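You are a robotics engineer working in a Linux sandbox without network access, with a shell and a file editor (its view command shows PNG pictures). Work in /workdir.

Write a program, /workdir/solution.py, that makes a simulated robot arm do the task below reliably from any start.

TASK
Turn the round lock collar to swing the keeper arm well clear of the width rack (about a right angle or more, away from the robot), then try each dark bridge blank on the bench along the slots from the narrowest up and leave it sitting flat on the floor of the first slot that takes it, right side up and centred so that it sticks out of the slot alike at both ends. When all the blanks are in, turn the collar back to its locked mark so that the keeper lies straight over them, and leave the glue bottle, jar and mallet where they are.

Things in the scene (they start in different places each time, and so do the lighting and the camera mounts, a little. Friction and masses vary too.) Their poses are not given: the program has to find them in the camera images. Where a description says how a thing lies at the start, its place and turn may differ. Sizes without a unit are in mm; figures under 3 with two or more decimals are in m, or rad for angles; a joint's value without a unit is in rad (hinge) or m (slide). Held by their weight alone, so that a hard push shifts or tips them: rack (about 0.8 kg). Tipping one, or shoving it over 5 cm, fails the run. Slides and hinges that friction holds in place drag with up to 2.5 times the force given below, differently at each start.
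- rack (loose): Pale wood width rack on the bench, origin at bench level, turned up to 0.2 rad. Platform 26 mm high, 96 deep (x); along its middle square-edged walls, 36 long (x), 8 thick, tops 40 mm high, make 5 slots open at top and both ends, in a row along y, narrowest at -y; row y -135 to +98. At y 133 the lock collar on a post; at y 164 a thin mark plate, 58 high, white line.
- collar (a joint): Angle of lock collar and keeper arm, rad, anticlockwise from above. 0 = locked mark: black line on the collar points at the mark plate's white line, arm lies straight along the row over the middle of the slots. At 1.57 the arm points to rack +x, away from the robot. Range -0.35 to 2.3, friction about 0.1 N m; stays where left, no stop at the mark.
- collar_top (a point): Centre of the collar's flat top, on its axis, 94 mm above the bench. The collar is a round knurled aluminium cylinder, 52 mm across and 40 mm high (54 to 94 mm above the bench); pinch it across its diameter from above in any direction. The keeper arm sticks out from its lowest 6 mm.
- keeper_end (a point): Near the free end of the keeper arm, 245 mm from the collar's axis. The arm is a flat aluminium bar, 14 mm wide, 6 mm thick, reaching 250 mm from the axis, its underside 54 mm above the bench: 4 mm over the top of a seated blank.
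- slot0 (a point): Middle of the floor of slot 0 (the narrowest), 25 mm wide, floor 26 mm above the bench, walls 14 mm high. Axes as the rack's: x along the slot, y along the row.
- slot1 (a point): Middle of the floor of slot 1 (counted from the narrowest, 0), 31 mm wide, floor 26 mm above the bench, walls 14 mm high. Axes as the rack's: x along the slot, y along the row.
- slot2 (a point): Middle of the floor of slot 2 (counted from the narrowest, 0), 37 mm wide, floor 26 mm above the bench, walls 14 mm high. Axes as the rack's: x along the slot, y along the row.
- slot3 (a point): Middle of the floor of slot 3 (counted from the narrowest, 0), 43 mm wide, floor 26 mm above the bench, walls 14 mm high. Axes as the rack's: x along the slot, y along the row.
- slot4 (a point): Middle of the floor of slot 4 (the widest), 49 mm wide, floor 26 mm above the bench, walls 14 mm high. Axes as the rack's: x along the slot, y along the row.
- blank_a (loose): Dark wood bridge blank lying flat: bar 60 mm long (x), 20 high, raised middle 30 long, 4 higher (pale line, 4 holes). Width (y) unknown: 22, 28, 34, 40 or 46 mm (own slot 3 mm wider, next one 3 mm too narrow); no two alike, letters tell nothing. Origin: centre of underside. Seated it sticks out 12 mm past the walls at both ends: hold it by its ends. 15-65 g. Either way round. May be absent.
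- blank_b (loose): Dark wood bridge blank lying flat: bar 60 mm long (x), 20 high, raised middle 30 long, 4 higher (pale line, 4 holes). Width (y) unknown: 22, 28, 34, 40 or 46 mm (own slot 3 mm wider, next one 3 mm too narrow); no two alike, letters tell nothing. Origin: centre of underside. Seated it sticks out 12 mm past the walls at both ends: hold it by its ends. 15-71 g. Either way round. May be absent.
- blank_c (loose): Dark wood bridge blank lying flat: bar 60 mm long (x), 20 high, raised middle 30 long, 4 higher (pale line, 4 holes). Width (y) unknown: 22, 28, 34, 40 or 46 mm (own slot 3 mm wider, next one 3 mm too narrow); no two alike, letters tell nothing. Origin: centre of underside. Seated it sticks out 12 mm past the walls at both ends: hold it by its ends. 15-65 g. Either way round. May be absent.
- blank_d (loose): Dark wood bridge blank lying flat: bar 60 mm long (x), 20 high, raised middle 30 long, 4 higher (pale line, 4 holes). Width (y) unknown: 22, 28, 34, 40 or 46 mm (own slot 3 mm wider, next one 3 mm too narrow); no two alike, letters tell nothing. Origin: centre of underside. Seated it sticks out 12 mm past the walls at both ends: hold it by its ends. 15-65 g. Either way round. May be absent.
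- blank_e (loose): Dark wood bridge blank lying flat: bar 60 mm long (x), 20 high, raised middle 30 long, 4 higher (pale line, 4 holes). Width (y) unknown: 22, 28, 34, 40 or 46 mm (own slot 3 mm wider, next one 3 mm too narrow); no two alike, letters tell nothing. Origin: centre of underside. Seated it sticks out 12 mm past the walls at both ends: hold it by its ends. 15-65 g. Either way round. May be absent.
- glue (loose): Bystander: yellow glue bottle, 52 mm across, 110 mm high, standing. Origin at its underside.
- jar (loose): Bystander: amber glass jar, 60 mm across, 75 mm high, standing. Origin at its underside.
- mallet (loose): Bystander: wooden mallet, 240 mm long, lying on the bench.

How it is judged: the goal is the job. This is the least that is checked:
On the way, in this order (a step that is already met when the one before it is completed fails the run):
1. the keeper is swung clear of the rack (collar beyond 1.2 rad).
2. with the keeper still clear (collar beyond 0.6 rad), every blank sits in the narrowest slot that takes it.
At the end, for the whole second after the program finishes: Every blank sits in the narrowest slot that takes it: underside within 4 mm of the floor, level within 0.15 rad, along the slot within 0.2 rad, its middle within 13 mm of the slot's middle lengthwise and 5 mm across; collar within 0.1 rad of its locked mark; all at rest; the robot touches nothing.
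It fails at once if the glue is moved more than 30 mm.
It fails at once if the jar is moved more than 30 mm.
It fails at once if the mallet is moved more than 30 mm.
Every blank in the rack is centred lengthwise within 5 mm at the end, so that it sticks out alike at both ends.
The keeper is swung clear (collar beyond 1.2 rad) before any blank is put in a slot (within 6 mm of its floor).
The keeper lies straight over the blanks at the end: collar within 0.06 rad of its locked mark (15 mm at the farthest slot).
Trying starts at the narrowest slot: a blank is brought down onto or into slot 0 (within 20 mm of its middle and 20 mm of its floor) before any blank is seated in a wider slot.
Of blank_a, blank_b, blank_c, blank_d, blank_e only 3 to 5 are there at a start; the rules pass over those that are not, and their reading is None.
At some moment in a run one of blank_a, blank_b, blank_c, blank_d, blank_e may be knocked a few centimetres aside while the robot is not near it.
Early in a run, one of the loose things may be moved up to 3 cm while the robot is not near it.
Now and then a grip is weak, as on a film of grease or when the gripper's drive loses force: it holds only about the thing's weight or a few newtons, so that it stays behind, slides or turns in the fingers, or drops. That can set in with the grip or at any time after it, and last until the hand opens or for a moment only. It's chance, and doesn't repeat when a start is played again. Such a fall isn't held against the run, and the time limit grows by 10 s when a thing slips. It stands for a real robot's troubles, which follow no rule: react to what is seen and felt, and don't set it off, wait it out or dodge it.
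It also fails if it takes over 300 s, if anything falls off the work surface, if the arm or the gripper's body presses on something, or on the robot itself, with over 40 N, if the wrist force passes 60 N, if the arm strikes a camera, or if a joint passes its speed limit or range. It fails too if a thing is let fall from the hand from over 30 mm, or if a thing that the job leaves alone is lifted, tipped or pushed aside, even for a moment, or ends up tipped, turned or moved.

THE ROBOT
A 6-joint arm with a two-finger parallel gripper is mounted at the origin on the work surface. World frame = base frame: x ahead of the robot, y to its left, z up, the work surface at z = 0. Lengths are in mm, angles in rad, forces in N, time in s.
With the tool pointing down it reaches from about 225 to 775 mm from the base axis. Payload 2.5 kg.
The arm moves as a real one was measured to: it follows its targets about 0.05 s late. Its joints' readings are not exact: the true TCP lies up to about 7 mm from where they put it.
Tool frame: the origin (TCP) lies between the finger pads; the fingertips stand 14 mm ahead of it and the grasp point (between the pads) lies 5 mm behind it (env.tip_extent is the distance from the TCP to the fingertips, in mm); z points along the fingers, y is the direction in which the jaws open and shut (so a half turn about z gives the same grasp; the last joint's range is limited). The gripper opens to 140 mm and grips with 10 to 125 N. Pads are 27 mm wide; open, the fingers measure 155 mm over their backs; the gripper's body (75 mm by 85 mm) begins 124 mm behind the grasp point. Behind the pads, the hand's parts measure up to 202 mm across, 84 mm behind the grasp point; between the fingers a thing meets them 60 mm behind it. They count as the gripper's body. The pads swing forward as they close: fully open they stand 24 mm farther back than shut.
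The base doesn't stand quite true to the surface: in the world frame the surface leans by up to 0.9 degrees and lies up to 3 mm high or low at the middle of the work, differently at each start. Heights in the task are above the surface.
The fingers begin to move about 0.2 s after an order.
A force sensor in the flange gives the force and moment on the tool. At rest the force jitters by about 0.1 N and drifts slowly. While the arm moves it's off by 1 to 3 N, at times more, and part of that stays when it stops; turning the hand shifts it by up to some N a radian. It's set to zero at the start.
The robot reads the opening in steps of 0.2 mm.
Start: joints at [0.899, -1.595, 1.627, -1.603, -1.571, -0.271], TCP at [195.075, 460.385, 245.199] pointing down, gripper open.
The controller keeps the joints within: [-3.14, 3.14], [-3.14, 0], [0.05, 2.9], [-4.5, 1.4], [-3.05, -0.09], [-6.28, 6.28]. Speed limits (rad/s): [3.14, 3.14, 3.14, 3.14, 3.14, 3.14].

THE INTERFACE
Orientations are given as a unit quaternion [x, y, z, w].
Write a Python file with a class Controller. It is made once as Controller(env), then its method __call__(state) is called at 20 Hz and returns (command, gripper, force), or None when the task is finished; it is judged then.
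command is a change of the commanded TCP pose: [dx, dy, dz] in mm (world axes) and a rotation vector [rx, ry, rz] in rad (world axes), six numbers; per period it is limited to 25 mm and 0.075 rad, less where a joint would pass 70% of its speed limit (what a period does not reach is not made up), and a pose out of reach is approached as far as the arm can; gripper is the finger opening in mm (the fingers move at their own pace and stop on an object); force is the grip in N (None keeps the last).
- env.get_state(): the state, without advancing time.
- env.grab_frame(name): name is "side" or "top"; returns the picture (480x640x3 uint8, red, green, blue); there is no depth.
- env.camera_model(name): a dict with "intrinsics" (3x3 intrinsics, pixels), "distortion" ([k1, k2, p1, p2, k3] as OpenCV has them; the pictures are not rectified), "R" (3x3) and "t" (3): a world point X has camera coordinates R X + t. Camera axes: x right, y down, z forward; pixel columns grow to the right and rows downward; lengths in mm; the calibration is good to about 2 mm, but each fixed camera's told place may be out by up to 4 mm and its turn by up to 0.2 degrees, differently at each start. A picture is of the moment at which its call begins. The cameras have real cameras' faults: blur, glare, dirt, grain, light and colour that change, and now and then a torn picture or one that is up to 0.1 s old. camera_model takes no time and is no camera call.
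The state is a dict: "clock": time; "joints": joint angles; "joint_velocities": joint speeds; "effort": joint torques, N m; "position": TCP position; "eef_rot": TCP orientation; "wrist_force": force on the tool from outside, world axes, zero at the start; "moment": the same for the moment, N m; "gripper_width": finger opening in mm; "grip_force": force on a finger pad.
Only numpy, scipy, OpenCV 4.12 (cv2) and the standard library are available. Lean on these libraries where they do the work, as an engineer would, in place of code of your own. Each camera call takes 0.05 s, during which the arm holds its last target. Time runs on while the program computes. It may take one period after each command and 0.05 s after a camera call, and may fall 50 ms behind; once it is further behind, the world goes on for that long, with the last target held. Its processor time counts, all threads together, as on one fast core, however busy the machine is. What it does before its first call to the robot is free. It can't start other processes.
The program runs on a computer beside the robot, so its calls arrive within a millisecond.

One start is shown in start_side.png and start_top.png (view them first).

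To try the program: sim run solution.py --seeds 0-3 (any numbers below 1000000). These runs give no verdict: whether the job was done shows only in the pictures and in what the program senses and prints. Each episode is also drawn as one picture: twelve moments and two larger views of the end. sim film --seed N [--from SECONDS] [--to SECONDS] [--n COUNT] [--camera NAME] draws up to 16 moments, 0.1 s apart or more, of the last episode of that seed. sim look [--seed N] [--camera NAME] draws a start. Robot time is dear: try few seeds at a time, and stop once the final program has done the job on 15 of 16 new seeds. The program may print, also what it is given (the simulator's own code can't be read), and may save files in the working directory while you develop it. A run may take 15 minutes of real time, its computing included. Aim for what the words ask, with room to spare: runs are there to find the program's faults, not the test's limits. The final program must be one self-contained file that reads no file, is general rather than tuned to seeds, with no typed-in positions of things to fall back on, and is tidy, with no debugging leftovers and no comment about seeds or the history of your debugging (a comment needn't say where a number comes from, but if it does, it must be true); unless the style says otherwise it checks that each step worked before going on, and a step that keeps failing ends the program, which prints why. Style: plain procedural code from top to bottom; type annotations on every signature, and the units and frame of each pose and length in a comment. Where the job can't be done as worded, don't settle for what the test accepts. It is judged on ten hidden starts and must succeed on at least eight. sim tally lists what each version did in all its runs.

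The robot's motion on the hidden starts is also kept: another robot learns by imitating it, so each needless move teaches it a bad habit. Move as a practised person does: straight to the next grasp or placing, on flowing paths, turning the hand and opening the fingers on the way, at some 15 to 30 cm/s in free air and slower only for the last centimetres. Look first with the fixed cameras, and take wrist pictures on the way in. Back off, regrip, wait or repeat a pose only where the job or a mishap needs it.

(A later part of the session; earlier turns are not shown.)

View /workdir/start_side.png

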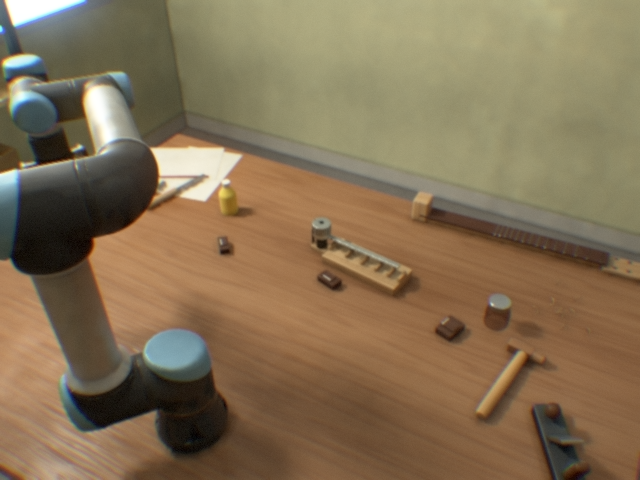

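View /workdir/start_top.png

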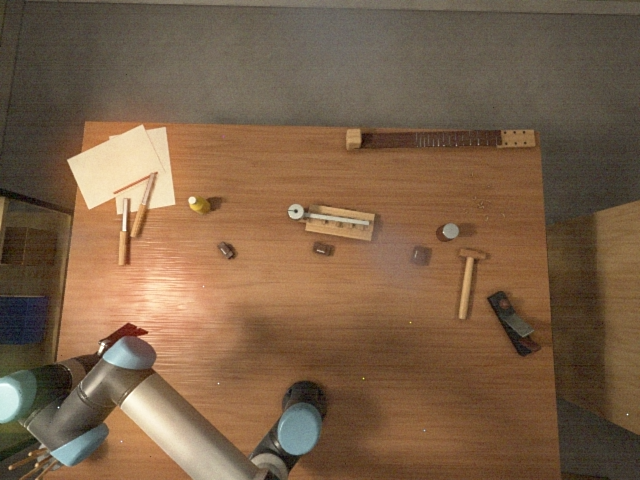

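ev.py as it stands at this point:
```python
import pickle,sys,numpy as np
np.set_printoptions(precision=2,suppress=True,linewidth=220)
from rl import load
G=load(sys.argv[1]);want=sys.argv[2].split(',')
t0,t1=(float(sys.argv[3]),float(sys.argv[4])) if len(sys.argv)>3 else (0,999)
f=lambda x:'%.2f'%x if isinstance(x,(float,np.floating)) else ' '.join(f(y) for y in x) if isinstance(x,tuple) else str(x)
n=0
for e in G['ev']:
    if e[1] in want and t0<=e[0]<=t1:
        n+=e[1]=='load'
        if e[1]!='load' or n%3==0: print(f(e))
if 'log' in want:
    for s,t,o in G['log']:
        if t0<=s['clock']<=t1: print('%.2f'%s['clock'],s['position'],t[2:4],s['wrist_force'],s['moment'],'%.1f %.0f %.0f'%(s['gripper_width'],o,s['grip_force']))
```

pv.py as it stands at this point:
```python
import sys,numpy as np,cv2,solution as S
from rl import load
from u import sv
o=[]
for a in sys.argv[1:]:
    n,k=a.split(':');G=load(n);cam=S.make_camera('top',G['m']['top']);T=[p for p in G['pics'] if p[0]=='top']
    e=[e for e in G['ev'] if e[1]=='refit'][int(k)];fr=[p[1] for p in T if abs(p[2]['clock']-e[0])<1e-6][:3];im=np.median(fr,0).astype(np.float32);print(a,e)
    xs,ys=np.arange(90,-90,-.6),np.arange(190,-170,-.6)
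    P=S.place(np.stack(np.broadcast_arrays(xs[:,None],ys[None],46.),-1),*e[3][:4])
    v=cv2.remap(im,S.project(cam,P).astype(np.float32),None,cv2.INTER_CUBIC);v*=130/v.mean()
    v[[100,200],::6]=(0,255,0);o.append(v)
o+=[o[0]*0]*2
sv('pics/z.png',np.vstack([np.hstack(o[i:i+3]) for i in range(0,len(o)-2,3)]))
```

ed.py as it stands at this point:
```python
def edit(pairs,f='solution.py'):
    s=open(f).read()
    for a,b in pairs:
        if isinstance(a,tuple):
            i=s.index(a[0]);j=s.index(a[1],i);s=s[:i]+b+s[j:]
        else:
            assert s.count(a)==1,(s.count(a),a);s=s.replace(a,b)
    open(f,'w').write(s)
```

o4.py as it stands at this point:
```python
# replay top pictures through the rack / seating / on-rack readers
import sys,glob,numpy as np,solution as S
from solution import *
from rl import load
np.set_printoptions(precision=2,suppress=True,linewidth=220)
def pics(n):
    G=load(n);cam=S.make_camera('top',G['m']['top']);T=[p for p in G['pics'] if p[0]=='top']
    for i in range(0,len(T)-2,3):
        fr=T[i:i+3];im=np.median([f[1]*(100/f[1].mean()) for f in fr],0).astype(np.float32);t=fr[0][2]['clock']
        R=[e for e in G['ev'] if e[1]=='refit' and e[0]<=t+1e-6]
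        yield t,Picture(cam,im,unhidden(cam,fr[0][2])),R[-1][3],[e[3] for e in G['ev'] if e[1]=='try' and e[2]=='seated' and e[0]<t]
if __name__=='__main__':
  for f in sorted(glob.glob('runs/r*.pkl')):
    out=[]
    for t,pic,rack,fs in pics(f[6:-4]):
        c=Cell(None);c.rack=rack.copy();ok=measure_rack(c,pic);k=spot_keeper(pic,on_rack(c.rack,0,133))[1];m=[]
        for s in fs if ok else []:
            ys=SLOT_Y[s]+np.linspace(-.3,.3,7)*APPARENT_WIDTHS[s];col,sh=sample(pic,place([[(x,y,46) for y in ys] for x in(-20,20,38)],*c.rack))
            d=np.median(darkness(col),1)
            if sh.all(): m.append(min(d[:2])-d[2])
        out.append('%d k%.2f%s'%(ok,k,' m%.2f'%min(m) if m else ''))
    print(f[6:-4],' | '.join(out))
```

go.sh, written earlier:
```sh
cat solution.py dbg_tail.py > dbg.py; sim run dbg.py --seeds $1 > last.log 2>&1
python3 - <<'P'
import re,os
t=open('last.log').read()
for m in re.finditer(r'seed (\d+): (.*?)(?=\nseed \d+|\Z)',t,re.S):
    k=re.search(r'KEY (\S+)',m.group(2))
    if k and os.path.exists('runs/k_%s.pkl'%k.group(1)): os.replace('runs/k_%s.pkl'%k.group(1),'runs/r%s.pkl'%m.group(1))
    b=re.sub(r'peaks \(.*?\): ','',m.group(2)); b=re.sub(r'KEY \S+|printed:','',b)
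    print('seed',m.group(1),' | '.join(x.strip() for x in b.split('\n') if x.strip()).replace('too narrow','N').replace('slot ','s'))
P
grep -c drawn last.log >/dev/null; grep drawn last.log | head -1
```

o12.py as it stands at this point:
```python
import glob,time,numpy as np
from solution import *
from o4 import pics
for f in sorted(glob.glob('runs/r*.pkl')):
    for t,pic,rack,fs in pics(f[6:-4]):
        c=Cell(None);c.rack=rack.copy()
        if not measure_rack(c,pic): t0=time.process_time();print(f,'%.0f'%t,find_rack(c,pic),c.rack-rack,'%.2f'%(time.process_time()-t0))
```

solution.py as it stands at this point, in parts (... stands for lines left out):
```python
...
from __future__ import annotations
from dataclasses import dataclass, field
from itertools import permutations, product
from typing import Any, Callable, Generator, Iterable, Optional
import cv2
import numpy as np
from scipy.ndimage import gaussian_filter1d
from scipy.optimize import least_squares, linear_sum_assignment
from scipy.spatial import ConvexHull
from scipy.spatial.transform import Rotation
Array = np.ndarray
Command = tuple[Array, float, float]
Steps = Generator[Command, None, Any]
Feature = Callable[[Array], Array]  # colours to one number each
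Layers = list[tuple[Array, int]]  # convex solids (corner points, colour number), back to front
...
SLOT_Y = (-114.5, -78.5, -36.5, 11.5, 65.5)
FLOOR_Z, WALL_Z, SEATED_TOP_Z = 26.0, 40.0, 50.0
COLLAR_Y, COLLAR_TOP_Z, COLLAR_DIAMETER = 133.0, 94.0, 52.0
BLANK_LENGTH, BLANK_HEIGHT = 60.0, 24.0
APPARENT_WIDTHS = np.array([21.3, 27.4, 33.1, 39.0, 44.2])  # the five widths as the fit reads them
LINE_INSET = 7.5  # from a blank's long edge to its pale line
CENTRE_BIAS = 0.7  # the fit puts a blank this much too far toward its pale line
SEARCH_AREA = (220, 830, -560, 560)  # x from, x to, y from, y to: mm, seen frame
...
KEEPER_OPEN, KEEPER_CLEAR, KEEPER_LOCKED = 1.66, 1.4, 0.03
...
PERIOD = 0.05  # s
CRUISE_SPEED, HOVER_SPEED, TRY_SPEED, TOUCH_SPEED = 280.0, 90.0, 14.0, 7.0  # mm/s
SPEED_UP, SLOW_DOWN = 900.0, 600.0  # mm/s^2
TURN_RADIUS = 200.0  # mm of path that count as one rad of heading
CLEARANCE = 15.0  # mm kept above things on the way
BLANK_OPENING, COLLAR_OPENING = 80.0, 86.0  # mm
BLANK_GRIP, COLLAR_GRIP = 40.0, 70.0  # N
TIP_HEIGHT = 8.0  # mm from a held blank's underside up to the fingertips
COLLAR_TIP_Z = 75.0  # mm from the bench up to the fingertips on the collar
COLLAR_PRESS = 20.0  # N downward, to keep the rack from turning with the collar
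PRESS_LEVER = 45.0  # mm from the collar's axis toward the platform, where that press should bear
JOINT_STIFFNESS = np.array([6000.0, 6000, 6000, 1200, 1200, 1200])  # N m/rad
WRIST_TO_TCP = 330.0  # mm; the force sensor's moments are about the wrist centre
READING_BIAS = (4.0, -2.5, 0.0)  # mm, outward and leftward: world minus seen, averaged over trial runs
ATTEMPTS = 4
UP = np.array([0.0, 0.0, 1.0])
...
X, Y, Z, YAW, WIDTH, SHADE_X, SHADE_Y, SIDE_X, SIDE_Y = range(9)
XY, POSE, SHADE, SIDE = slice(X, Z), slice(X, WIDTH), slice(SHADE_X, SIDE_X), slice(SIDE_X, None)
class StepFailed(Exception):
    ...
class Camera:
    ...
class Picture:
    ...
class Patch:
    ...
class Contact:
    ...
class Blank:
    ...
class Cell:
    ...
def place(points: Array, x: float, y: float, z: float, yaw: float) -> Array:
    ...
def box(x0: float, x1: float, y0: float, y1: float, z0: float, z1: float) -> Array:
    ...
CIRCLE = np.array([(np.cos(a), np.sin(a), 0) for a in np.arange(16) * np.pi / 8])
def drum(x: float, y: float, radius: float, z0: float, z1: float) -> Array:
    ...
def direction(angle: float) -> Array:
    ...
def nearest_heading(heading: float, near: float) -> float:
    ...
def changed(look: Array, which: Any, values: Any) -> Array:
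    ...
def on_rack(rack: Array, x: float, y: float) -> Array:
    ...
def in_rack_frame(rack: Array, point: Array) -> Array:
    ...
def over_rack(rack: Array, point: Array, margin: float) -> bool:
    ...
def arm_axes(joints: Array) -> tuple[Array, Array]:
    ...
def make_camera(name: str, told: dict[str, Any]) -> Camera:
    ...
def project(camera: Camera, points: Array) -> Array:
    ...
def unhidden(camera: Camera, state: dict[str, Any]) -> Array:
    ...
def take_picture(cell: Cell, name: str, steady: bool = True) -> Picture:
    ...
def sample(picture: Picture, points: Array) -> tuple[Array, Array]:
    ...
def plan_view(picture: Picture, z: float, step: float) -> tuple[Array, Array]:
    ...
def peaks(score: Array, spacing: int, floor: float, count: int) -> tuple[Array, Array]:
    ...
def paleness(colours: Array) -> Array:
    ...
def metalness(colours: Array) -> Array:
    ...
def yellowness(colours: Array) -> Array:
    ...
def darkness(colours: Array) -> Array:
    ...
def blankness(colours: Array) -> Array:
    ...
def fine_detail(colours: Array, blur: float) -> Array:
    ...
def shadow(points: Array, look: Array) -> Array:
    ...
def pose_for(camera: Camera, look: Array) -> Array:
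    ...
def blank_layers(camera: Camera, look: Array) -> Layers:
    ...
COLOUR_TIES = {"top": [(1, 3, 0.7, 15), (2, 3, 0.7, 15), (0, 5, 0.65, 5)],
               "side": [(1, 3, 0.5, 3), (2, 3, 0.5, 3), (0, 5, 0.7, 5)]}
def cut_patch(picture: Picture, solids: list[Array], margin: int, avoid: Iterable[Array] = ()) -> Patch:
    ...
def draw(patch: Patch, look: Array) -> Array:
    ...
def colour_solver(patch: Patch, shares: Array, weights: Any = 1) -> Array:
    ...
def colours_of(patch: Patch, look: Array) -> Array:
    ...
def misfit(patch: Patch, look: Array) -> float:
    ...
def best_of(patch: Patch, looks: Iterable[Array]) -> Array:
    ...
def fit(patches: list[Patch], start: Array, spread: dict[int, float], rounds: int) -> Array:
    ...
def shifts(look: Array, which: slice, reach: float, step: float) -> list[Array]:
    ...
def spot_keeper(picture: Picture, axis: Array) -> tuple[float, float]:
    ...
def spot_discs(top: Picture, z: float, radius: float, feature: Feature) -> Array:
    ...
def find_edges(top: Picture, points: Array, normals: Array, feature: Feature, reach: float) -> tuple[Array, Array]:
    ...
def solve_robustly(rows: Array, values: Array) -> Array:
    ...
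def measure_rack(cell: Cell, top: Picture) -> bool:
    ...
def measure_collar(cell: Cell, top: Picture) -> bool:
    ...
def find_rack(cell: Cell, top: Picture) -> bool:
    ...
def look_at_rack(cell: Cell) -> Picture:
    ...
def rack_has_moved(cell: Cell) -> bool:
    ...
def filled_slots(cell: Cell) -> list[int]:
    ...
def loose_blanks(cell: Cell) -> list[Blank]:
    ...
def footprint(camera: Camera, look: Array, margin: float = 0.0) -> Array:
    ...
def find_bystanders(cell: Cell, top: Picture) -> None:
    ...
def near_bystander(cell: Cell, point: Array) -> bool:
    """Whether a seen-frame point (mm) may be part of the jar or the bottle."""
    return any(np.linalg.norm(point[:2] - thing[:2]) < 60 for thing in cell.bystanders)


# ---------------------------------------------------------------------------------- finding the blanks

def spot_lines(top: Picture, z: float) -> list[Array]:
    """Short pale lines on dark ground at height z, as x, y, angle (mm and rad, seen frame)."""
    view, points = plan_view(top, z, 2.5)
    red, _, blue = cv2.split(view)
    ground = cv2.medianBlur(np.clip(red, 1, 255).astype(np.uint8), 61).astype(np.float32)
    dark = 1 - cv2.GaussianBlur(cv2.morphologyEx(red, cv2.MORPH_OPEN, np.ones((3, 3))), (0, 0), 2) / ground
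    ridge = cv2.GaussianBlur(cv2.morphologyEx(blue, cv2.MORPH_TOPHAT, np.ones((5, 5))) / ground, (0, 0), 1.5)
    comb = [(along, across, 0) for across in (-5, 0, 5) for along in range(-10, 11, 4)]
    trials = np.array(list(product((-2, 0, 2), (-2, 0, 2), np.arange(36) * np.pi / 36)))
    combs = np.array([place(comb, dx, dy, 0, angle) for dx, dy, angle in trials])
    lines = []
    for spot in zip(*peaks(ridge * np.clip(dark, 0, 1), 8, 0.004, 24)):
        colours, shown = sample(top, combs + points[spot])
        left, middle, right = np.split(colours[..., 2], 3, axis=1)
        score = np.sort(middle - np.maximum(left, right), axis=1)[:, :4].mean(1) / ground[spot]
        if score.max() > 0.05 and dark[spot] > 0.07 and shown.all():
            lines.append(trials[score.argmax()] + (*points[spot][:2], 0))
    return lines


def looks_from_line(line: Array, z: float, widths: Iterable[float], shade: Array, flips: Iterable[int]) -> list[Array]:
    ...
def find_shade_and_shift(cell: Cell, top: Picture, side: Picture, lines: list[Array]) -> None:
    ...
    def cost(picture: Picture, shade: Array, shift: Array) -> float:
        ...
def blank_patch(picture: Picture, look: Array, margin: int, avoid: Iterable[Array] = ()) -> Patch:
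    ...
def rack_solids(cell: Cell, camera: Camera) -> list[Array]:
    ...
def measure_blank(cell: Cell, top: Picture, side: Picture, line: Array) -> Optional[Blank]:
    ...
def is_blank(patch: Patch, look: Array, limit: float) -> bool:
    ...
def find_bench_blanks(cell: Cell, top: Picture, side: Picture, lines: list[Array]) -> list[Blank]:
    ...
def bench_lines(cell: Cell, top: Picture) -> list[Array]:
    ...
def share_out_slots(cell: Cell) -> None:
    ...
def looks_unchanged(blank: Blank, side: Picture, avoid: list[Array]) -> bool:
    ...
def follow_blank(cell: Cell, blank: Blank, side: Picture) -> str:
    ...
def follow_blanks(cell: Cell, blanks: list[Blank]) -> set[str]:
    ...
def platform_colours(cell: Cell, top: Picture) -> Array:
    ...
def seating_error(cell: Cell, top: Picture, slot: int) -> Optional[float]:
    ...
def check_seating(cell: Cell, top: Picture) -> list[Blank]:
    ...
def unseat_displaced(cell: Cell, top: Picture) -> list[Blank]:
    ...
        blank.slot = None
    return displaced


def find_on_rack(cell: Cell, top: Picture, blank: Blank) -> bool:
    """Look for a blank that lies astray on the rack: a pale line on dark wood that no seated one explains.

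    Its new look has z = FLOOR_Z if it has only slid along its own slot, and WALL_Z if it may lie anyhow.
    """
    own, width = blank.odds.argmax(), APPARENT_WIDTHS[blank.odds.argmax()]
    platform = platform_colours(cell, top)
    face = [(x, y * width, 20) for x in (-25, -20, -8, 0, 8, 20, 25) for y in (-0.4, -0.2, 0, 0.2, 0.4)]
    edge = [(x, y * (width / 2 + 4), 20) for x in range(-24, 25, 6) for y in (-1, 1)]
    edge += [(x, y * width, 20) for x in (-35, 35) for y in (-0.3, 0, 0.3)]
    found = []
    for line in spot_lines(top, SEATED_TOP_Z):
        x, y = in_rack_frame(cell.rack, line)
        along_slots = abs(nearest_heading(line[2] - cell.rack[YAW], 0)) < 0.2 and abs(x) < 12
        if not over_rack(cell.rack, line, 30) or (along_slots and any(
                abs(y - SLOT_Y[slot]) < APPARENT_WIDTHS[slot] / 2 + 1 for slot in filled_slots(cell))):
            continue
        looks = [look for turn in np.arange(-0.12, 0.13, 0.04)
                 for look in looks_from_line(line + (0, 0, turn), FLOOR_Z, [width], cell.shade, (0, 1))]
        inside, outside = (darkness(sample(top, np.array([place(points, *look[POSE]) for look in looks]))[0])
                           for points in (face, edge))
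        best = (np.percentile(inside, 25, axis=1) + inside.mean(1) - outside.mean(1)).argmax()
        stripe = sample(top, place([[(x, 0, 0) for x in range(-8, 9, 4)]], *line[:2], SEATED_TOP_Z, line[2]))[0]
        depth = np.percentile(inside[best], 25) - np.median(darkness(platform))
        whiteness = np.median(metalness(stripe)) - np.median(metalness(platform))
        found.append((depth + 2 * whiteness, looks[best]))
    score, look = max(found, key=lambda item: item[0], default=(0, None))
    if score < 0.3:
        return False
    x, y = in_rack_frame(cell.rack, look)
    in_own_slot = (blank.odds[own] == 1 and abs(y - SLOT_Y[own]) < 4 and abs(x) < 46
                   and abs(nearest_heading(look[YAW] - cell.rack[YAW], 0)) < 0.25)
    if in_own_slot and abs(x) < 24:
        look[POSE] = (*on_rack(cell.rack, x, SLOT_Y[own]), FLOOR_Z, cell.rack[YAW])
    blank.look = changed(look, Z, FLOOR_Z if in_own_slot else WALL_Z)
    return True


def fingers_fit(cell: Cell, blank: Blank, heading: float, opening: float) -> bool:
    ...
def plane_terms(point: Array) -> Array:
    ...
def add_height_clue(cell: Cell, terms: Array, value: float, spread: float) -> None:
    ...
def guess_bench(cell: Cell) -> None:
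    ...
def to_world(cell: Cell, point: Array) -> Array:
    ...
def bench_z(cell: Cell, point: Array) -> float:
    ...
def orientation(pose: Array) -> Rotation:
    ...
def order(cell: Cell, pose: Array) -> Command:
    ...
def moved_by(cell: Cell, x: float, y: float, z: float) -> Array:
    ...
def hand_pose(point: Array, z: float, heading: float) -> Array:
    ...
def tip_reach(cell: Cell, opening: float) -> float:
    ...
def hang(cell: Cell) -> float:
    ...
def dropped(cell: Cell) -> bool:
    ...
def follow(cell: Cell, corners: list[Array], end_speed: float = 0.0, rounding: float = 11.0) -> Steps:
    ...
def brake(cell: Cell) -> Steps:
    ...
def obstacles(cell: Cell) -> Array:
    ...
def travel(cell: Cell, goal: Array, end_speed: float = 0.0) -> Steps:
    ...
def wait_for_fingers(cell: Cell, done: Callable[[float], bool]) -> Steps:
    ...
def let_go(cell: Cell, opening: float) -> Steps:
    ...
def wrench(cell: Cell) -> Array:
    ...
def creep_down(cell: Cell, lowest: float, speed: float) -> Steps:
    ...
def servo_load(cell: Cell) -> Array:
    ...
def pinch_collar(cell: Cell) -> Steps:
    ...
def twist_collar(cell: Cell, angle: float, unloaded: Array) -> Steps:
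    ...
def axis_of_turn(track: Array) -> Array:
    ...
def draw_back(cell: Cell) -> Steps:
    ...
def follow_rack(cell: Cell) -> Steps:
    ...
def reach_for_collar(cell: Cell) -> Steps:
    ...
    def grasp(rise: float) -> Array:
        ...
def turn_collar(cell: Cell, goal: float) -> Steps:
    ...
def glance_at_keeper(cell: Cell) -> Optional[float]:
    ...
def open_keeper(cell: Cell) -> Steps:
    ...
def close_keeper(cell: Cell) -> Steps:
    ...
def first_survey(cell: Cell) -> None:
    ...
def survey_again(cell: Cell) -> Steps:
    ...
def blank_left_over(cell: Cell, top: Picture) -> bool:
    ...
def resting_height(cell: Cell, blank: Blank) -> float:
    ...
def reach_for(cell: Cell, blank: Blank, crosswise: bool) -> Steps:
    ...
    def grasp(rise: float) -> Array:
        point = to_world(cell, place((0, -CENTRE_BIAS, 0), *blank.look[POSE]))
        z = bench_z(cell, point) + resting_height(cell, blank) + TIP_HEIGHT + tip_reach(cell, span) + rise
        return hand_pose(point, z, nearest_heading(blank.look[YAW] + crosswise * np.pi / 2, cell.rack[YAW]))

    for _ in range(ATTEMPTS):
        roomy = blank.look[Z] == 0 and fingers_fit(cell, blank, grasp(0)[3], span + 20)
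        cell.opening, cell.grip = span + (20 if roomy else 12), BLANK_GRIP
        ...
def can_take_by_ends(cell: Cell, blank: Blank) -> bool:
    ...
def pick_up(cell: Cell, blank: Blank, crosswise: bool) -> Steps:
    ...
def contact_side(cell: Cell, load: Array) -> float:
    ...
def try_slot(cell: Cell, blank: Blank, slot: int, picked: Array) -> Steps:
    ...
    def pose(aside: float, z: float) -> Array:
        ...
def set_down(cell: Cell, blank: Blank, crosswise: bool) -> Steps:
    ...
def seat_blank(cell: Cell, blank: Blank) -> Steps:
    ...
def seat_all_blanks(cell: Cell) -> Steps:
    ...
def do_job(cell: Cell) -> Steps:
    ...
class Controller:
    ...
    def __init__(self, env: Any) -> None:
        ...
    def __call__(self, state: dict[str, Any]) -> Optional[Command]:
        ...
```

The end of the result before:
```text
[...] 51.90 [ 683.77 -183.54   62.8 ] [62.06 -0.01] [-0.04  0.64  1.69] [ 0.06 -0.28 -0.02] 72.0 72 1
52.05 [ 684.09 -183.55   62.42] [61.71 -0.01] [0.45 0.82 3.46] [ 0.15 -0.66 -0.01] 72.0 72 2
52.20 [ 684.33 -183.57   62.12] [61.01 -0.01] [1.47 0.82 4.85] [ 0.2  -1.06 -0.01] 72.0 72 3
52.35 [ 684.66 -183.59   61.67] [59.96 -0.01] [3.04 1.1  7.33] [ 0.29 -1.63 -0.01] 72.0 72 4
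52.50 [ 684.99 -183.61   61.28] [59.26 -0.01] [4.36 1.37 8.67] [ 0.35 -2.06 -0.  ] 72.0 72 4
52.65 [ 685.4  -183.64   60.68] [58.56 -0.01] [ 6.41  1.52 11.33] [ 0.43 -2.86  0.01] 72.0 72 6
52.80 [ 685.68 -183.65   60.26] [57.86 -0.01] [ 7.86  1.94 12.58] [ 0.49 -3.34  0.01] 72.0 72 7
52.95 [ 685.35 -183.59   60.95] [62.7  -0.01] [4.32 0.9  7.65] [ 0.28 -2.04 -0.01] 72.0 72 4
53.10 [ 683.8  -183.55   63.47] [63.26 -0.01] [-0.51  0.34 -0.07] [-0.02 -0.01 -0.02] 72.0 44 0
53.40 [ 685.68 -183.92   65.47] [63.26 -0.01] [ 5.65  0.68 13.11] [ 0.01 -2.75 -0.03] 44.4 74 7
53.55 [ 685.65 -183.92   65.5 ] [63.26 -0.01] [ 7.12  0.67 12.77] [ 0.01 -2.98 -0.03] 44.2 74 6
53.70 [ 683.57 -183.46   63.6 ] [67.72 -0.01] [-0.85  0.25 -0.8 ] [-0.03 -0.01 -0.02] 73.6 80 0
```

```bash
cd /workdir && export OMP_NUM_THREADS=1 OPENBLAS_NUM_THREADS=1; python3 ev.py 28 seat,creep 0 60 | cut -c1-170;  python3 ev.py 28 log 33.5 36.5 | cut -c1-130; python3 pv.py 28:-2 28:-1 31:-1 34:-1 33:-1 30:-1
```

View /workdir/pics/z.png

```text
11.54 creep 12.99 [-4.86  3.35 12.78  1.23  1.13  0.18] True [ 405.38 -179.19   12.59    0.31    0.      0.  ] [-234.2  -218.73] [-0.85  0.    0.  ] 16.02
15.24 creep 53.45 [-5.2   1.29 11.62  0.46  1.67  0.04] True [ 655.67 -118.35   52.72   -0.19    0.      0.  ] [   0.02 -114.46] [ 4.48  0.   -0.  ] 6.28
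18.49 seat 0 -0.21
22.79 creep 51.77 [-6.47  2.19 13.62  0.58  2.17 -0.05] True [662.93 -82.75  50.92  -0.19   0.     0.  ] [  0.17 -78.46] [ 1.3   0.01 -0.  ] -8.71
25.14 seat 0 None
25.14 seat 1 None
27.54 creep 67.01 [-2.38 -0.56  6.6  -0.15  0.77  0.04] True [670.78 -41.06  66.35  -0.19   0.     0.  ] [  0.17 -36.46] [1.55 0.01 0.  ] 16.63
28.84 creep 53.90 [-3.32  1.88  7.82  0.48  1.1  -0.  ] True [670.37 -43.23  53.31  -0.19   0.     0.  ] [  0.17 -38.66] [1.55 0.01 0.  ] -7.65
31.39 seat 0 0.85
31.39 seat 2 1.15
31.39 seat 1 1.54
33.99 creep 67.53 [-2.71 -0.47  7.56  0.01  0.89  0.05] True [678.76   6.43  66.95  -0.19   0.     0.  ] [-0.69 11.54] [0.96 0.01 0.  ] 20.20
35.29 creep 54.40 [-3.62  1.14  7.72  0.24  1.13 -0.04] True [678.34   4.26  53.83  -0.19   0.     0.  ] [-0.69  9.34] [0.96 0.01 0.  ] -13.57
37.99 seat 0 0.88
37.99 seat 3 -3.51
37.99 seat 2 1.87
37.99 seat 1 1.25
40.89 creep 67.49 [-3.08 -0.72  7.4  -0.09  0.97  0.07] True [689.16  59.86  66.88  -0.19   0.     0.  ] [-0.68 65.54] [0.33 0.01 0.  ] 26.57
42.19 creep 54.35 [-3.66  1.17  8.16  0.17  1.17 -0.05] True [688.74  57.68  53.79  -0.19   0.     0.  ] [-0.68 63.34] [0.33 0.01 0.  ] -15.94
48.89 seat 0 0.80
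48.89 seat 4 -0.21
48.89 seat 3 -3.23
48.89 seat 2 1.41
48.89 seat 1 1.06
33.54 [678.46   6.44  75.87] [71.85 -0.19] [-0.08 -0.02 -1.  ] [-0.01 -0.03 -0.  ] 57.9 44 40
33.59 [678.53   6.46  72.99] [71.15 -0.19] [ 0.58 -0.2  -0.85] [-0.03 -0.02  0.  ] 57.9 44 40
33.64 [678.53   6.46  71.45] [70.45 -0.19] [-0.04  0.15 -0.73] [-0.03 -0.03  0.  ] 57.9 44 40
33.69 [678.61   6.46  70.75] [69.75 -0.19] [ 0.02 -0.08 -0.14] [-0.02 -0.02  0.  ] 57.9 44 40
33.74 [678.69   6.45  70.21] [69.05 -0.19] [-0.1  -0.   -0.23] [-0.01 -0.03 -0.01] 57.9 44 40
33.79 [678.71   6.44  69.57] [68.35 -0.19] [ 0.06  0.19 -0.46] [-0.02 -0.02  0.  ] 57.9 44 40
33.84 [678.72   6.43  68.89] [67.65 -0.19] [ 0.18  0.46 -0.44] [-0.03 -0.01 -0.  ] 57.9 44 40
33.89 [678.71   6.45  68.21] [66.95 -0.19] [ 0.19  0.19 -0.46] [-0.02 -0.02  0.  ] 57.9 44 40
33.94 [678.74   6.42  67.53] [66.95 -0.19] [-0.84 -0.29  3.33] [-0.12  0.24  0.01] 57.9 44 40
33.99 [678.8    6.35  67.3 ] [67.97 -0.19] [-2.64 -0.28  7.11] [-0.    0.87  0.05] 57.9 44 41
34.04 [678.74   6.39  67.49] [69.38 -0.19] [-1.07 -0.28  2.59] [0.08 0.43 0.03] 57.9 44 40
34.09 [678.65   6.31  68.19] [69.44 -0.19] [ 0.2  -0.   -0.65] [-0.   -0.03 -0.  ] 57.9 44 40
34.14 [678.63   5.87  69.19] [68.53 -0.19] [0.35 0.79 0.02] [ 0.07 -0.05 -0.  ] 57.9 44 40
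34.19 [678.56   4.8   69.36] [67.83 -0.19] [ 0.12 -0.23  0.13] [-0.1  -0.02  0.  ] 57.9 44 40
34.24 [678.41   4.27  68.62] [67.13 -0.19] [ 0.17  0.21 -0.22] [-0.07 -0.02  0.  ] 57.9 44 40
34.29 [678.31   4.21  67.76] [66.43 -0.19] [ 0.23  0.08 -0.39] [-0.04 -0.02  0.  ] 57.9 44 40
34.34 [678.29   4.24  67.01] [65.73 -0.19] [-0.01  0.2  -0.13] [-0.01 -0.02  0.  ] 57.9 44 40
34.39 [678.29   4.25  66.3 ] [65.03 -0.19] [ 0.04  0.48 -0.3 ] [-0.02 -0.02  0.01] 57.9 44 40
34.44 [678.3    4.26  65.6 ] [64.33 -0.19] [ 0.25  0.13 -0.53] [-0.03 -0.   -0.01] 57.9 44 40
34.49 [678.29   4.26  64.88] [63.63 -0.19] [ 0.07  0.16 -0.26] [-0.02 -0.02 -0.  ] 57.9 44 40
34.54 [678.3    4.26  64.2 ] [62.93 -0.19] [ 0.12 -0.16 -0.43] [-0.02 -0.01  0.  ] 57.9 44 40
34.59 [678.29   4.27  63.49] [62.23 -0.19] [ 0.25 -0.02 -0.15] [-0.01 -0.03 -0.  ] 57.9 44 40
34.64 [678.3    4.27  62.8 ] [61.53 -0.19] [ 0.19 -0.11 -0.08] [-0.01 -0.03 -0.01] 57.9 44 40
34.69 [678.3    4.26  62.1 ] [60.83 -0.19] [-0.09 -0.03  0.01] [-0.02 -0.02 -0.  ] 57.9 44 40
34.74 [678.29   4.27  61.39] [60.13 -0.19] [ 0.21 -0.22  0.07] [-0.02 -0.01 -0.01] 57.9 44 40
34.79 [678.3    4.27  60.7 ] [59.43 -0.19] [ 0.34 -0.06 -0.54] [-0.01 -0.02 -0.01] 57.9 44 40
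34.84 [678.3    4.27  60.  ] [58.73 -0.19] [ 0.09 -0.13 -0.29] [-0.02 -0.02 -0.  ] 57.9 44 40
34.89 [678.3    4.27  59.3 ] [58.03 -0.19] [ 0.12  0.06 -0.46] [-0.01 -0.02 -0.  ] 57.9 44 40
34.94 [678.3    4.27  58.61] [57.33 -0.19] [-0.    0.04 -0.09] [-0.02 -0.03 -0.01] 57.9 44 40
34.99 [678.3    4.26  57.9 ] [56.63 -0.19] [ 0.24 -0.05 -0.24] [-0.02 -0.02 -0.01] 57.9 44 40
35.04 [678.29   4.26  57.19] [55.93 -0.19] [-0.01  0.2  -0.3 ] [-0.01 -0.02  0.  ] 57.9 44 40
35.09 [678.29   4.28  56.49] [55.23 -0.19] [-0.12  0.34  0.03] [-0.03 -0.03  0.01] 57.9 44 40
35.14 [678.29   4.27  55.79] [54.53 -0.19] [-0.44 -0.12  0.05] [-0.   -0.05  0.01] 57.9 44 40
35.19 [678.3    4.27  55.1 ] [53.83 -0.19] [ 0.1   0.05 -0.09] [-0.01 -0.04  0.01] 57.9 44 40
35.24 [678.3    4.28  54.4 ] [53.83 -0.19] [-0.51  0.92  2.99] [0.19 0.09 0.01] 57.9 44 40
35.29 [678.37   4.33  54.18] [53.83 -0.19] [-3.63  1.19  7.63] [ 0.23  1.1  -0.04] 57.9 80 41
35.34 [678.37   4.32  54.22] [53.83 -0.19] [-3.13  1.1   6.31] [ 0.17  0.96 -0.03] 57.9 80 41
35.39 [678.36   4.32  54.23] [53.83 -0.19] [-2.97  1.11  5.78] [ 0.17  0.92 -0.03] 57.9 80 40
35.44 [678.37   4.32  54.24] [53.83 -0.19] [-3.14  0.97  5.62] [ 0.18  0.9  -0.04] 57.9 80 40
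35.49 [678.36   4.32  54.25] [53.83 -0.19] [-2.9   0.95  5.56] [ 0.16  0.89 -0.03] 57.9 80 40
35.54 [678.37   4.29  54.05] [53.83 -0.19] [-0.2   0.16  0.34] [-0.02 -0.01 -0.  ] 67.8 80 0
35.59 [678.33   4.27  53.9 ] [54.91 -0.19] [-0.11  0.2   0.62] [-0.02 -0.02  0.  ] 78.9 80 0
35.69 [678.24   4.27  54.03] [58.11 -0.19] [-0.1   0.18 -0.1 ] [-0.02 -0.02 -0.  ] 80.0 80 0
35.74 [678.12   4.31  55.28] [63.43 -0.19] [-0.14  0.27 -1.24] [-0.03 -0.01  0.  ] 80.0 80 0
35.79 [677.99   4.35  58.52] [70.63 -0.19] [ 0.26  0.33 -1.48] [-0.02 -0.01 -0.01] 80.0 80 0
35.84 [677.86   4.5   63.92] [76.97 -0.19] [-0.18  0.26 -1.58] [-0.05 -0.02 -0.01] 80.0 80 0
35.89 [677.64   4.76  70.85] [81.41 -0.2 ] [ 0.5  -0.05 -0.11] [-0.08 -0.05 -0.  ] 80.0 80 0
35.94 [676.87   5.59  77.25] [84.61 -0.22] [ 1.08 -0.85  1.03] [-0.07 -0.08 -0.01] 80.0 80 0
35.99 [675.03   7.26  81.87] [86.94 -0.24] [0.82 0.11 0.37] [-0.11 -0.1   0.  ] 80.0 80 0
36.04 [671.76  10.06  84.97] [88.82 -0.27] [ 0.96 -0.63 -0.08] [-0.13 -0.13  0.  ] 80.0 80 0
36.09 [667.02  14.22  87.24] [90.83 -0.3 ] [ 1.13 -0.69 -0.33] [-0.12 -0.12  0.  ] 80.0 80 0
36.14 [660.75  19.69  89.08] [93.05 -0.34] [ 1.29 -1.3  -1.35] [-0.1 -0.1 -0. ] 80.0 80 0
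36.19 [653.26  26.27  91.  ] [95.28 -0.38] [ 1.5  -0.74 -0.18] [-0.08 -0.08 -0.01] 80.0 80 0
36.24 [645.09  33.55  93.19] [97.51 -0.42] [ 1.38 -1.1  -0.55] [-0.01 -0.   -0.01] 80.0 80 0
36.29 [636.79  40.93  95.46] [99.74 -0.45] [ 1.49 -0.48 -0.06] [-0.01 -0.02 -0.01] 80.0 80 0
36.34 [628.52  48.28  97.75] [101.97  -0.49] [ 0.42 -0.44  0.21] [ 0.01 -0.01 -0.01] 80.0 80 0
36.39 [620.26  55.6  100.01] [104.19  -0.53] [ 0.14 -0.23  1.59] [-0.01 -0.02 -0.02] 80.0 80 0
36.44 [612.    62.92 102.26] [106.29  -0.57] [ 0.28 -1.15  0.64] [-0.01 -0.02 -0.01] 80.0 80 0
36.49 [603.74  70.22 104.45] [107.72  -0.61] [-0.05 -1.06 -0.44] [-0.   -0.02 -0.02] 80.0 80 0
28:-2 (37.9917, 'refit', True, array([ 6.71815349e+02,  1.18690804e+00,  0.00000000e+00, -1.88217531e-01]))
28:-1 (48.8917, 'refit', True, array([ 6.71544659e+02,  1.28192442e+00,  0.00000000e+00, -1.89269577e-01]))
31:-1 (79.8, 'refit', True, array([ 6.65424546e+02, -1.00143886e+02,  0.00000000e+00, -9.51329777e-03]))
34:-1 (48.6667, 'refit', True, array([ 5.70332998e+02, -5.23429729e+01,  0.00000000e+00,  5.94940253e-02]))
33:-1 (42.375, 'refit', True, array([ 6.34695827e+02, -2.32601294e+01,  0.00000000e+00, -1.00415407e-01]))
30:-1 (49.7083, 'refit', True, array([ 6.74637635e+02, -2.65666286e+01,  0.00000000e+00,  4.62026684e-02]))
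```

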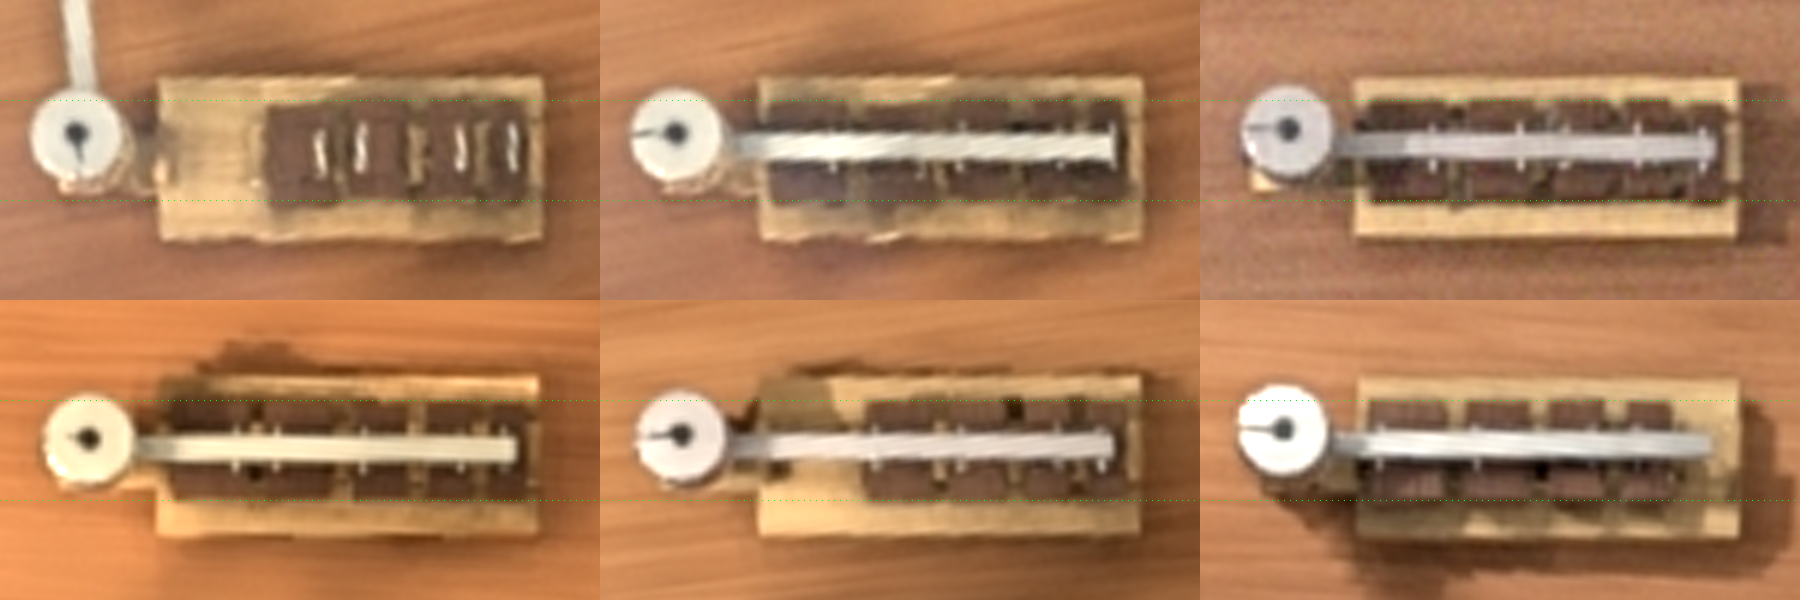

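```bash
cd /workdir && export OMP_NUM_THREADS=1 OPENBLAS_NUM_THREADS=1; cat > e5.py <<'E'
from ed import edit
edit([
("def spot_lines(",'''def centre_line(top: Picture, line: Array, z: float) -> Array:
    """Slide a pale line's x, y, angle (mm and rad, seen frame) along it to its middle."""
    along = np.arange(-22.0, 23)
    comb = [[(x, across, 0) for x in along] for across in (-5, 0, 5)]
    left, middle, right = sample(top, place(comb, *line[:2], z, line[2]))[0][..., 2]
    ridge = middle - np.maximum(left, right)
    weights = np.clip(ridge / max(ridge.max(), 1), 0.15, 0.45) - 0.15
    return line + (*direction(line[2]) * (weights @ along) / (weights.sum() + 1e-9), 0)


def spot_lines('''),
("lines.append(trials[score.argmax()] + (*points[spot][:2], 0))","lines.append(centre_line(top, trials[score.argmax()] + (*points[spot][:2], 0), z))"),
('''    Its new look has z = FLOOR_Z if it has only slid along its own slot, and WALL_Z if it may lie anyhow.
''','''    Its new look has z = FLOOR_Z if it has only slid along its own slot, and WALL_Z if it may lie anyhow.
    If it proves to be centred after all, it counts as seated again.
'''),
("    blank.look = changed(look, Z, FLOOR_Z if in_own_slot else WALL_Z)\n","    blank.look = changed(look, Z, FLOOR_Z if in_own_slot else WALL_Z)\n    blank.slot = int(own) if in_own_slot and abs(x) < 2.5 else None\n"),
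("        cell.opening, cell.grip = span + (20 if roomy else 12), BLANK_GRIP","        cell.opening, cell.grip = span + (20 if roomy or blank.look[Z] == FLOOR_Z else 12), BLANK_GRIP"),
])
E
python3 e5.py; python3 - <<'E'
import glob,numpy as np
from solution import *
from o4 import pics
np.set_printoptions(precision=1,suppress=True,linewidth=200)
R=[];miss=0
for f in sorted(glob.glob('runs/r*.pkl')):
  for t,pic,rack,fs in pics(f[6:-4]):
    c=Cell(None);c.rack=rack.copy()
    if not fs or not measure_rack(c,pic) or not measure_collar(c,pic) or c.collar<1: continue
    L=[in_rack_frame(c.rack,l) for l in spot_lines(pic,50)]
    for s in set(fs):
        e=seating_error(c,pic,s);l=[p for p in L if abs(p[1]-SLOT_Y[s])<APPARENT_WIDTHS[s]/2 and abs(p[0])<50]
        if e is None: continue
        if not l: miss+=1;continue
        if abs(e-l[0][0])>2.5: print(f,round(t),s,'%.1f'%e,l[0])
        if abs(e)<9: R.append((e,l[0][0]))
R=np.array(R);print(len(R),miss,R.mean(0),R.std(0),(R[:,0]-R[:,1]).std())
E
```

```text
runs/r11.pkl 18 0 1.5 [  -1.5 -110.7]
runs/r11.pkl 38 3 -0.3 [-4.7 -1.9]
runs/r12.pkl 17 0 inf [  38.4 -115. ]
runs/r12.pkl 40 3 -1.2 [ 1.7 -0.4]
runs/r12.pkl 43 1 -1.4 [  1.9 -72. ]
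runs/r16.pkl 32 2 -0.4 [  2.3 -26.6]
runs/r16.pkl 39 2 -1.0 [  3.7 -26.4]
runs/r17.pkl 54 0 inf [ -42.4 -116.8]
runs/r17.pkl 67 4 2.6 [-0.1 50.5]
runs/r17.pkl 70 4 2.5 [-0.1 50.5]
runs/r18.pkl 38 1 -0.0 [ -2.6 -71.4]
runs/r21.pkl 23 0 0.2 [   3.7 -117.9]
runs/r22.pkl 60 3 -0.0 [-2.6 -1.2]
runs/r23.pkl 23 0 -1.5 [   1.2 -118.8]
runs/r23.pkl 28 0 -1.1 [   1.5 -118.8]
runs/r23.pkl 38 0 -1.4 [   1.2 -118.9]
runs/r23.pkl 42 0 -1.4 [   1.5 -118.9]
runs/r23.pkl 48 0 -1.3 [   1.3 -118.9]
runs/r24.pkl 17 0 -2.9 [  -0.3 -118.8]
runs/r25.pkl 26 0 0.1 [  -4.5 -112. ]
runs/r27.pkl 26 1 -0.1 [ -5.  -70.7]
runs/r28.pkl 38 2 1.9 [ -1.9 -26. ]
runs/r31.pkl 47 1 inf [ 28.9 -71.9]
runs/r31.pkl 57 1 inf [ 19.2 -71.8]
runs/r32.pkl 44 1 inf [-22.3 -84.2]
runs/r32.pkl 51 1 inf [-22.2 -84.2]
runs/r34.pkl 20 0 -0.4 [   2.5 -110.1]
runs/r34.pkl 37 0 -0.7 [   2.9 -110.1]
runs/r5.pkl 31 1 -1.4 [  1.2 -73.4]
206 13 [-0.3  0.1] [1.  1.4] 1.4902830675900336
```

```bash
cd /workdir && bash go.sh 32,35,36-44
```

```text
seed 32 ran (74.68 s, 0.97 s of it while the program computed) | {'wrist_N': 21.53, 'joint_speed': 0.39} | 0.0 3 blanks on the bench | 14.2 s0: seated | 19.9 s1: seated | 25.8 s2: N | 27.0 s3: N | 29.5 s4: seated | 36.2 a blank seems to be out of place | 44.2 the blank in s1 is not where it should be | 52.2 s1: slipped | 66.2 s1: seated | 73.2 done: slots [0, 1, 4] filled, collar at -0.001 rad
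seed 35 ran (35.28 s, 0.72 s of it while the program computed) | {'wrist_N': 21.69, 'joint_speed': 0.4} | 0.0 3 blanks on the bench | 7.8 a blank has been moved | 15.1 s0: seated | 21.5 s1: seated | 27.0 s2: seated | 33.8 done: slots [0, 1, 2] filled, collar at -0.007 rad
seed 36 ran (41.48 s, 0.58 s of it while the program computed) | {'wrist_N': 21.53, 'joint_speed': 0.4} | 0.0 3 blanks on the bench | 15.3 s0: N | 18.4 s1: seated | 24.1 s0: N | 26.7 s2: seated | 30.7 s0: N | 33.3 s3: seated | 40.0 done: slots [1, 2, 3] filled, collar at 0.009 rad
seed 37 ran (43.69 s, 0.84 s of it while the program computed) | {'wrist_N': 21.59, 'joint_speed': 0.4} | 0.0 3 blanks on the bench | 7.7 a blank has been moved | 14.8 s0: N | 15.8 s1: N | 17.8 s2: seated | 22.2 s0: N | 23.7 s1: N | 26.1 s3: seated | 31.4 s0: N | 32.8 s1: N | 35.6 s4: seated | 42.2 done: slots [2, 3, 4] filled, collar at -0.005 rad
seed 38 ran (48.34 s, 0.54 s of it while the program computed) | {'wrist_N': 21.18, 'joint_speed': 0.39} | 0.0 3 blanks on the bench | 5.6 the rack has been moved | 7.0 the keeper has not swung clear | 18.7 s0: N | 20.2 s1: seated | 27.3 s0: N | 28.6 s2: N | 30.6 s3: seated | 35.9 s0: N | 37.5 s2: N | 40.2 s4: seated | 46.9 done: slots [1, 3, 4] filled, collar at -0.005 rad
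seed 39 ran (83.08 s, 1.63 s of it while the program computed) | {'wrist_N': 21.51, 'joint_speed': 0.39} | 0.0 2 blanks on the bench | 3.9 the rack has been moved | 17.7 s0: N | 18.7 s1: slipped | 34.5 s1: slipped | 50.3 s1: slipped | 66.7 s1: seated | 72.1 s0: N | 74.7 s2: seated | 81.6 done: slots [1, 2] filled, collar at -0.005 rad
seed 40 ran (73.23 s, 0.88 s of it while the program computed) | {'wrist_N': 22.14, 'joint_speed': 0.42} | 0.0 3 blanks on the bench | 14.6 s0: N | 16.6 s1: seated | 22.3 s0: N | 24.1 s2: slipped | 39.5 s2: seated | 46.1 s0: slipped | 61.8 s0: N | 64.9 s3: seated | 71.8 done: slots [1, 2, 3] filled, collar at 0.016 rad
seed 41 ran (49.54 s, 0.84 s of it while the program computed) | {'wrist_N': 21.6, 'joint_speed': 0.41} | 0.0 4 blanks on the bench | 7.4 a blank has been moved | 15.7 s0: seated | 21.9 s1: seated | 30.6 s2: N | 33.2 s3: seated | 38.6 s2: N | 41.4 s4: seated | 48.1 done: slots [0, 1, 3, 4] filled, collar at 0.003 rad
seed 42 ran (64.17 s, 1.02 s of it while the program computed) | {'wrist_N': 20.94, 'joint_speed': 0.39} | 0.0 5 blanks on the bench | 15.4 s0: seated | 23.6 s1: seated | 28.8 s2: slipped | 37.8 a blank has been moved | 42.4 s2: seated | 49.1 s3: seated | 56.1 s4: seated | 62.7 done: slots [0, 1, 2, 3, 4] filled, collar at -0.005 rad
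seed 43 ran (64.98 s, 0.58 s of it while the program computed) | {'wrist_N': 21.36, 'joint_speed': 0.4} | 0.0 3 blanks on the bench | 15.2 s0: seated | 21.0 s1: N | 22.0 s2: N | 24.0 s3: seated | 29.2 s1: N | 30.6 s2: N | 33.3 s4: seated | 40.0 a blank seems to be out of place | 47.9 the blank in s3 is not where it should be | 56.6 s3: seated | 63.3 done: slots [0, 3, 4] filled, collar at -0.003 rad
seed 44 ran (42.69 s, 0.44 s of it while the program computed) | {'wrist_N': 21.77, 'joint_speed': 0.39} | 0.0 3 blanks on the bench | 15.2 s0: seated | 20.6 s1: N | 23.0 s2: seated | 30.3 s1: N | 31.8 s3: N | 34.4 s4: seated | 41.1 done: slots [0, 2, 4] filled, collar at -0.005 rad
seed 32 drawn, picture: /workdir/pics/film_96_32.png
```

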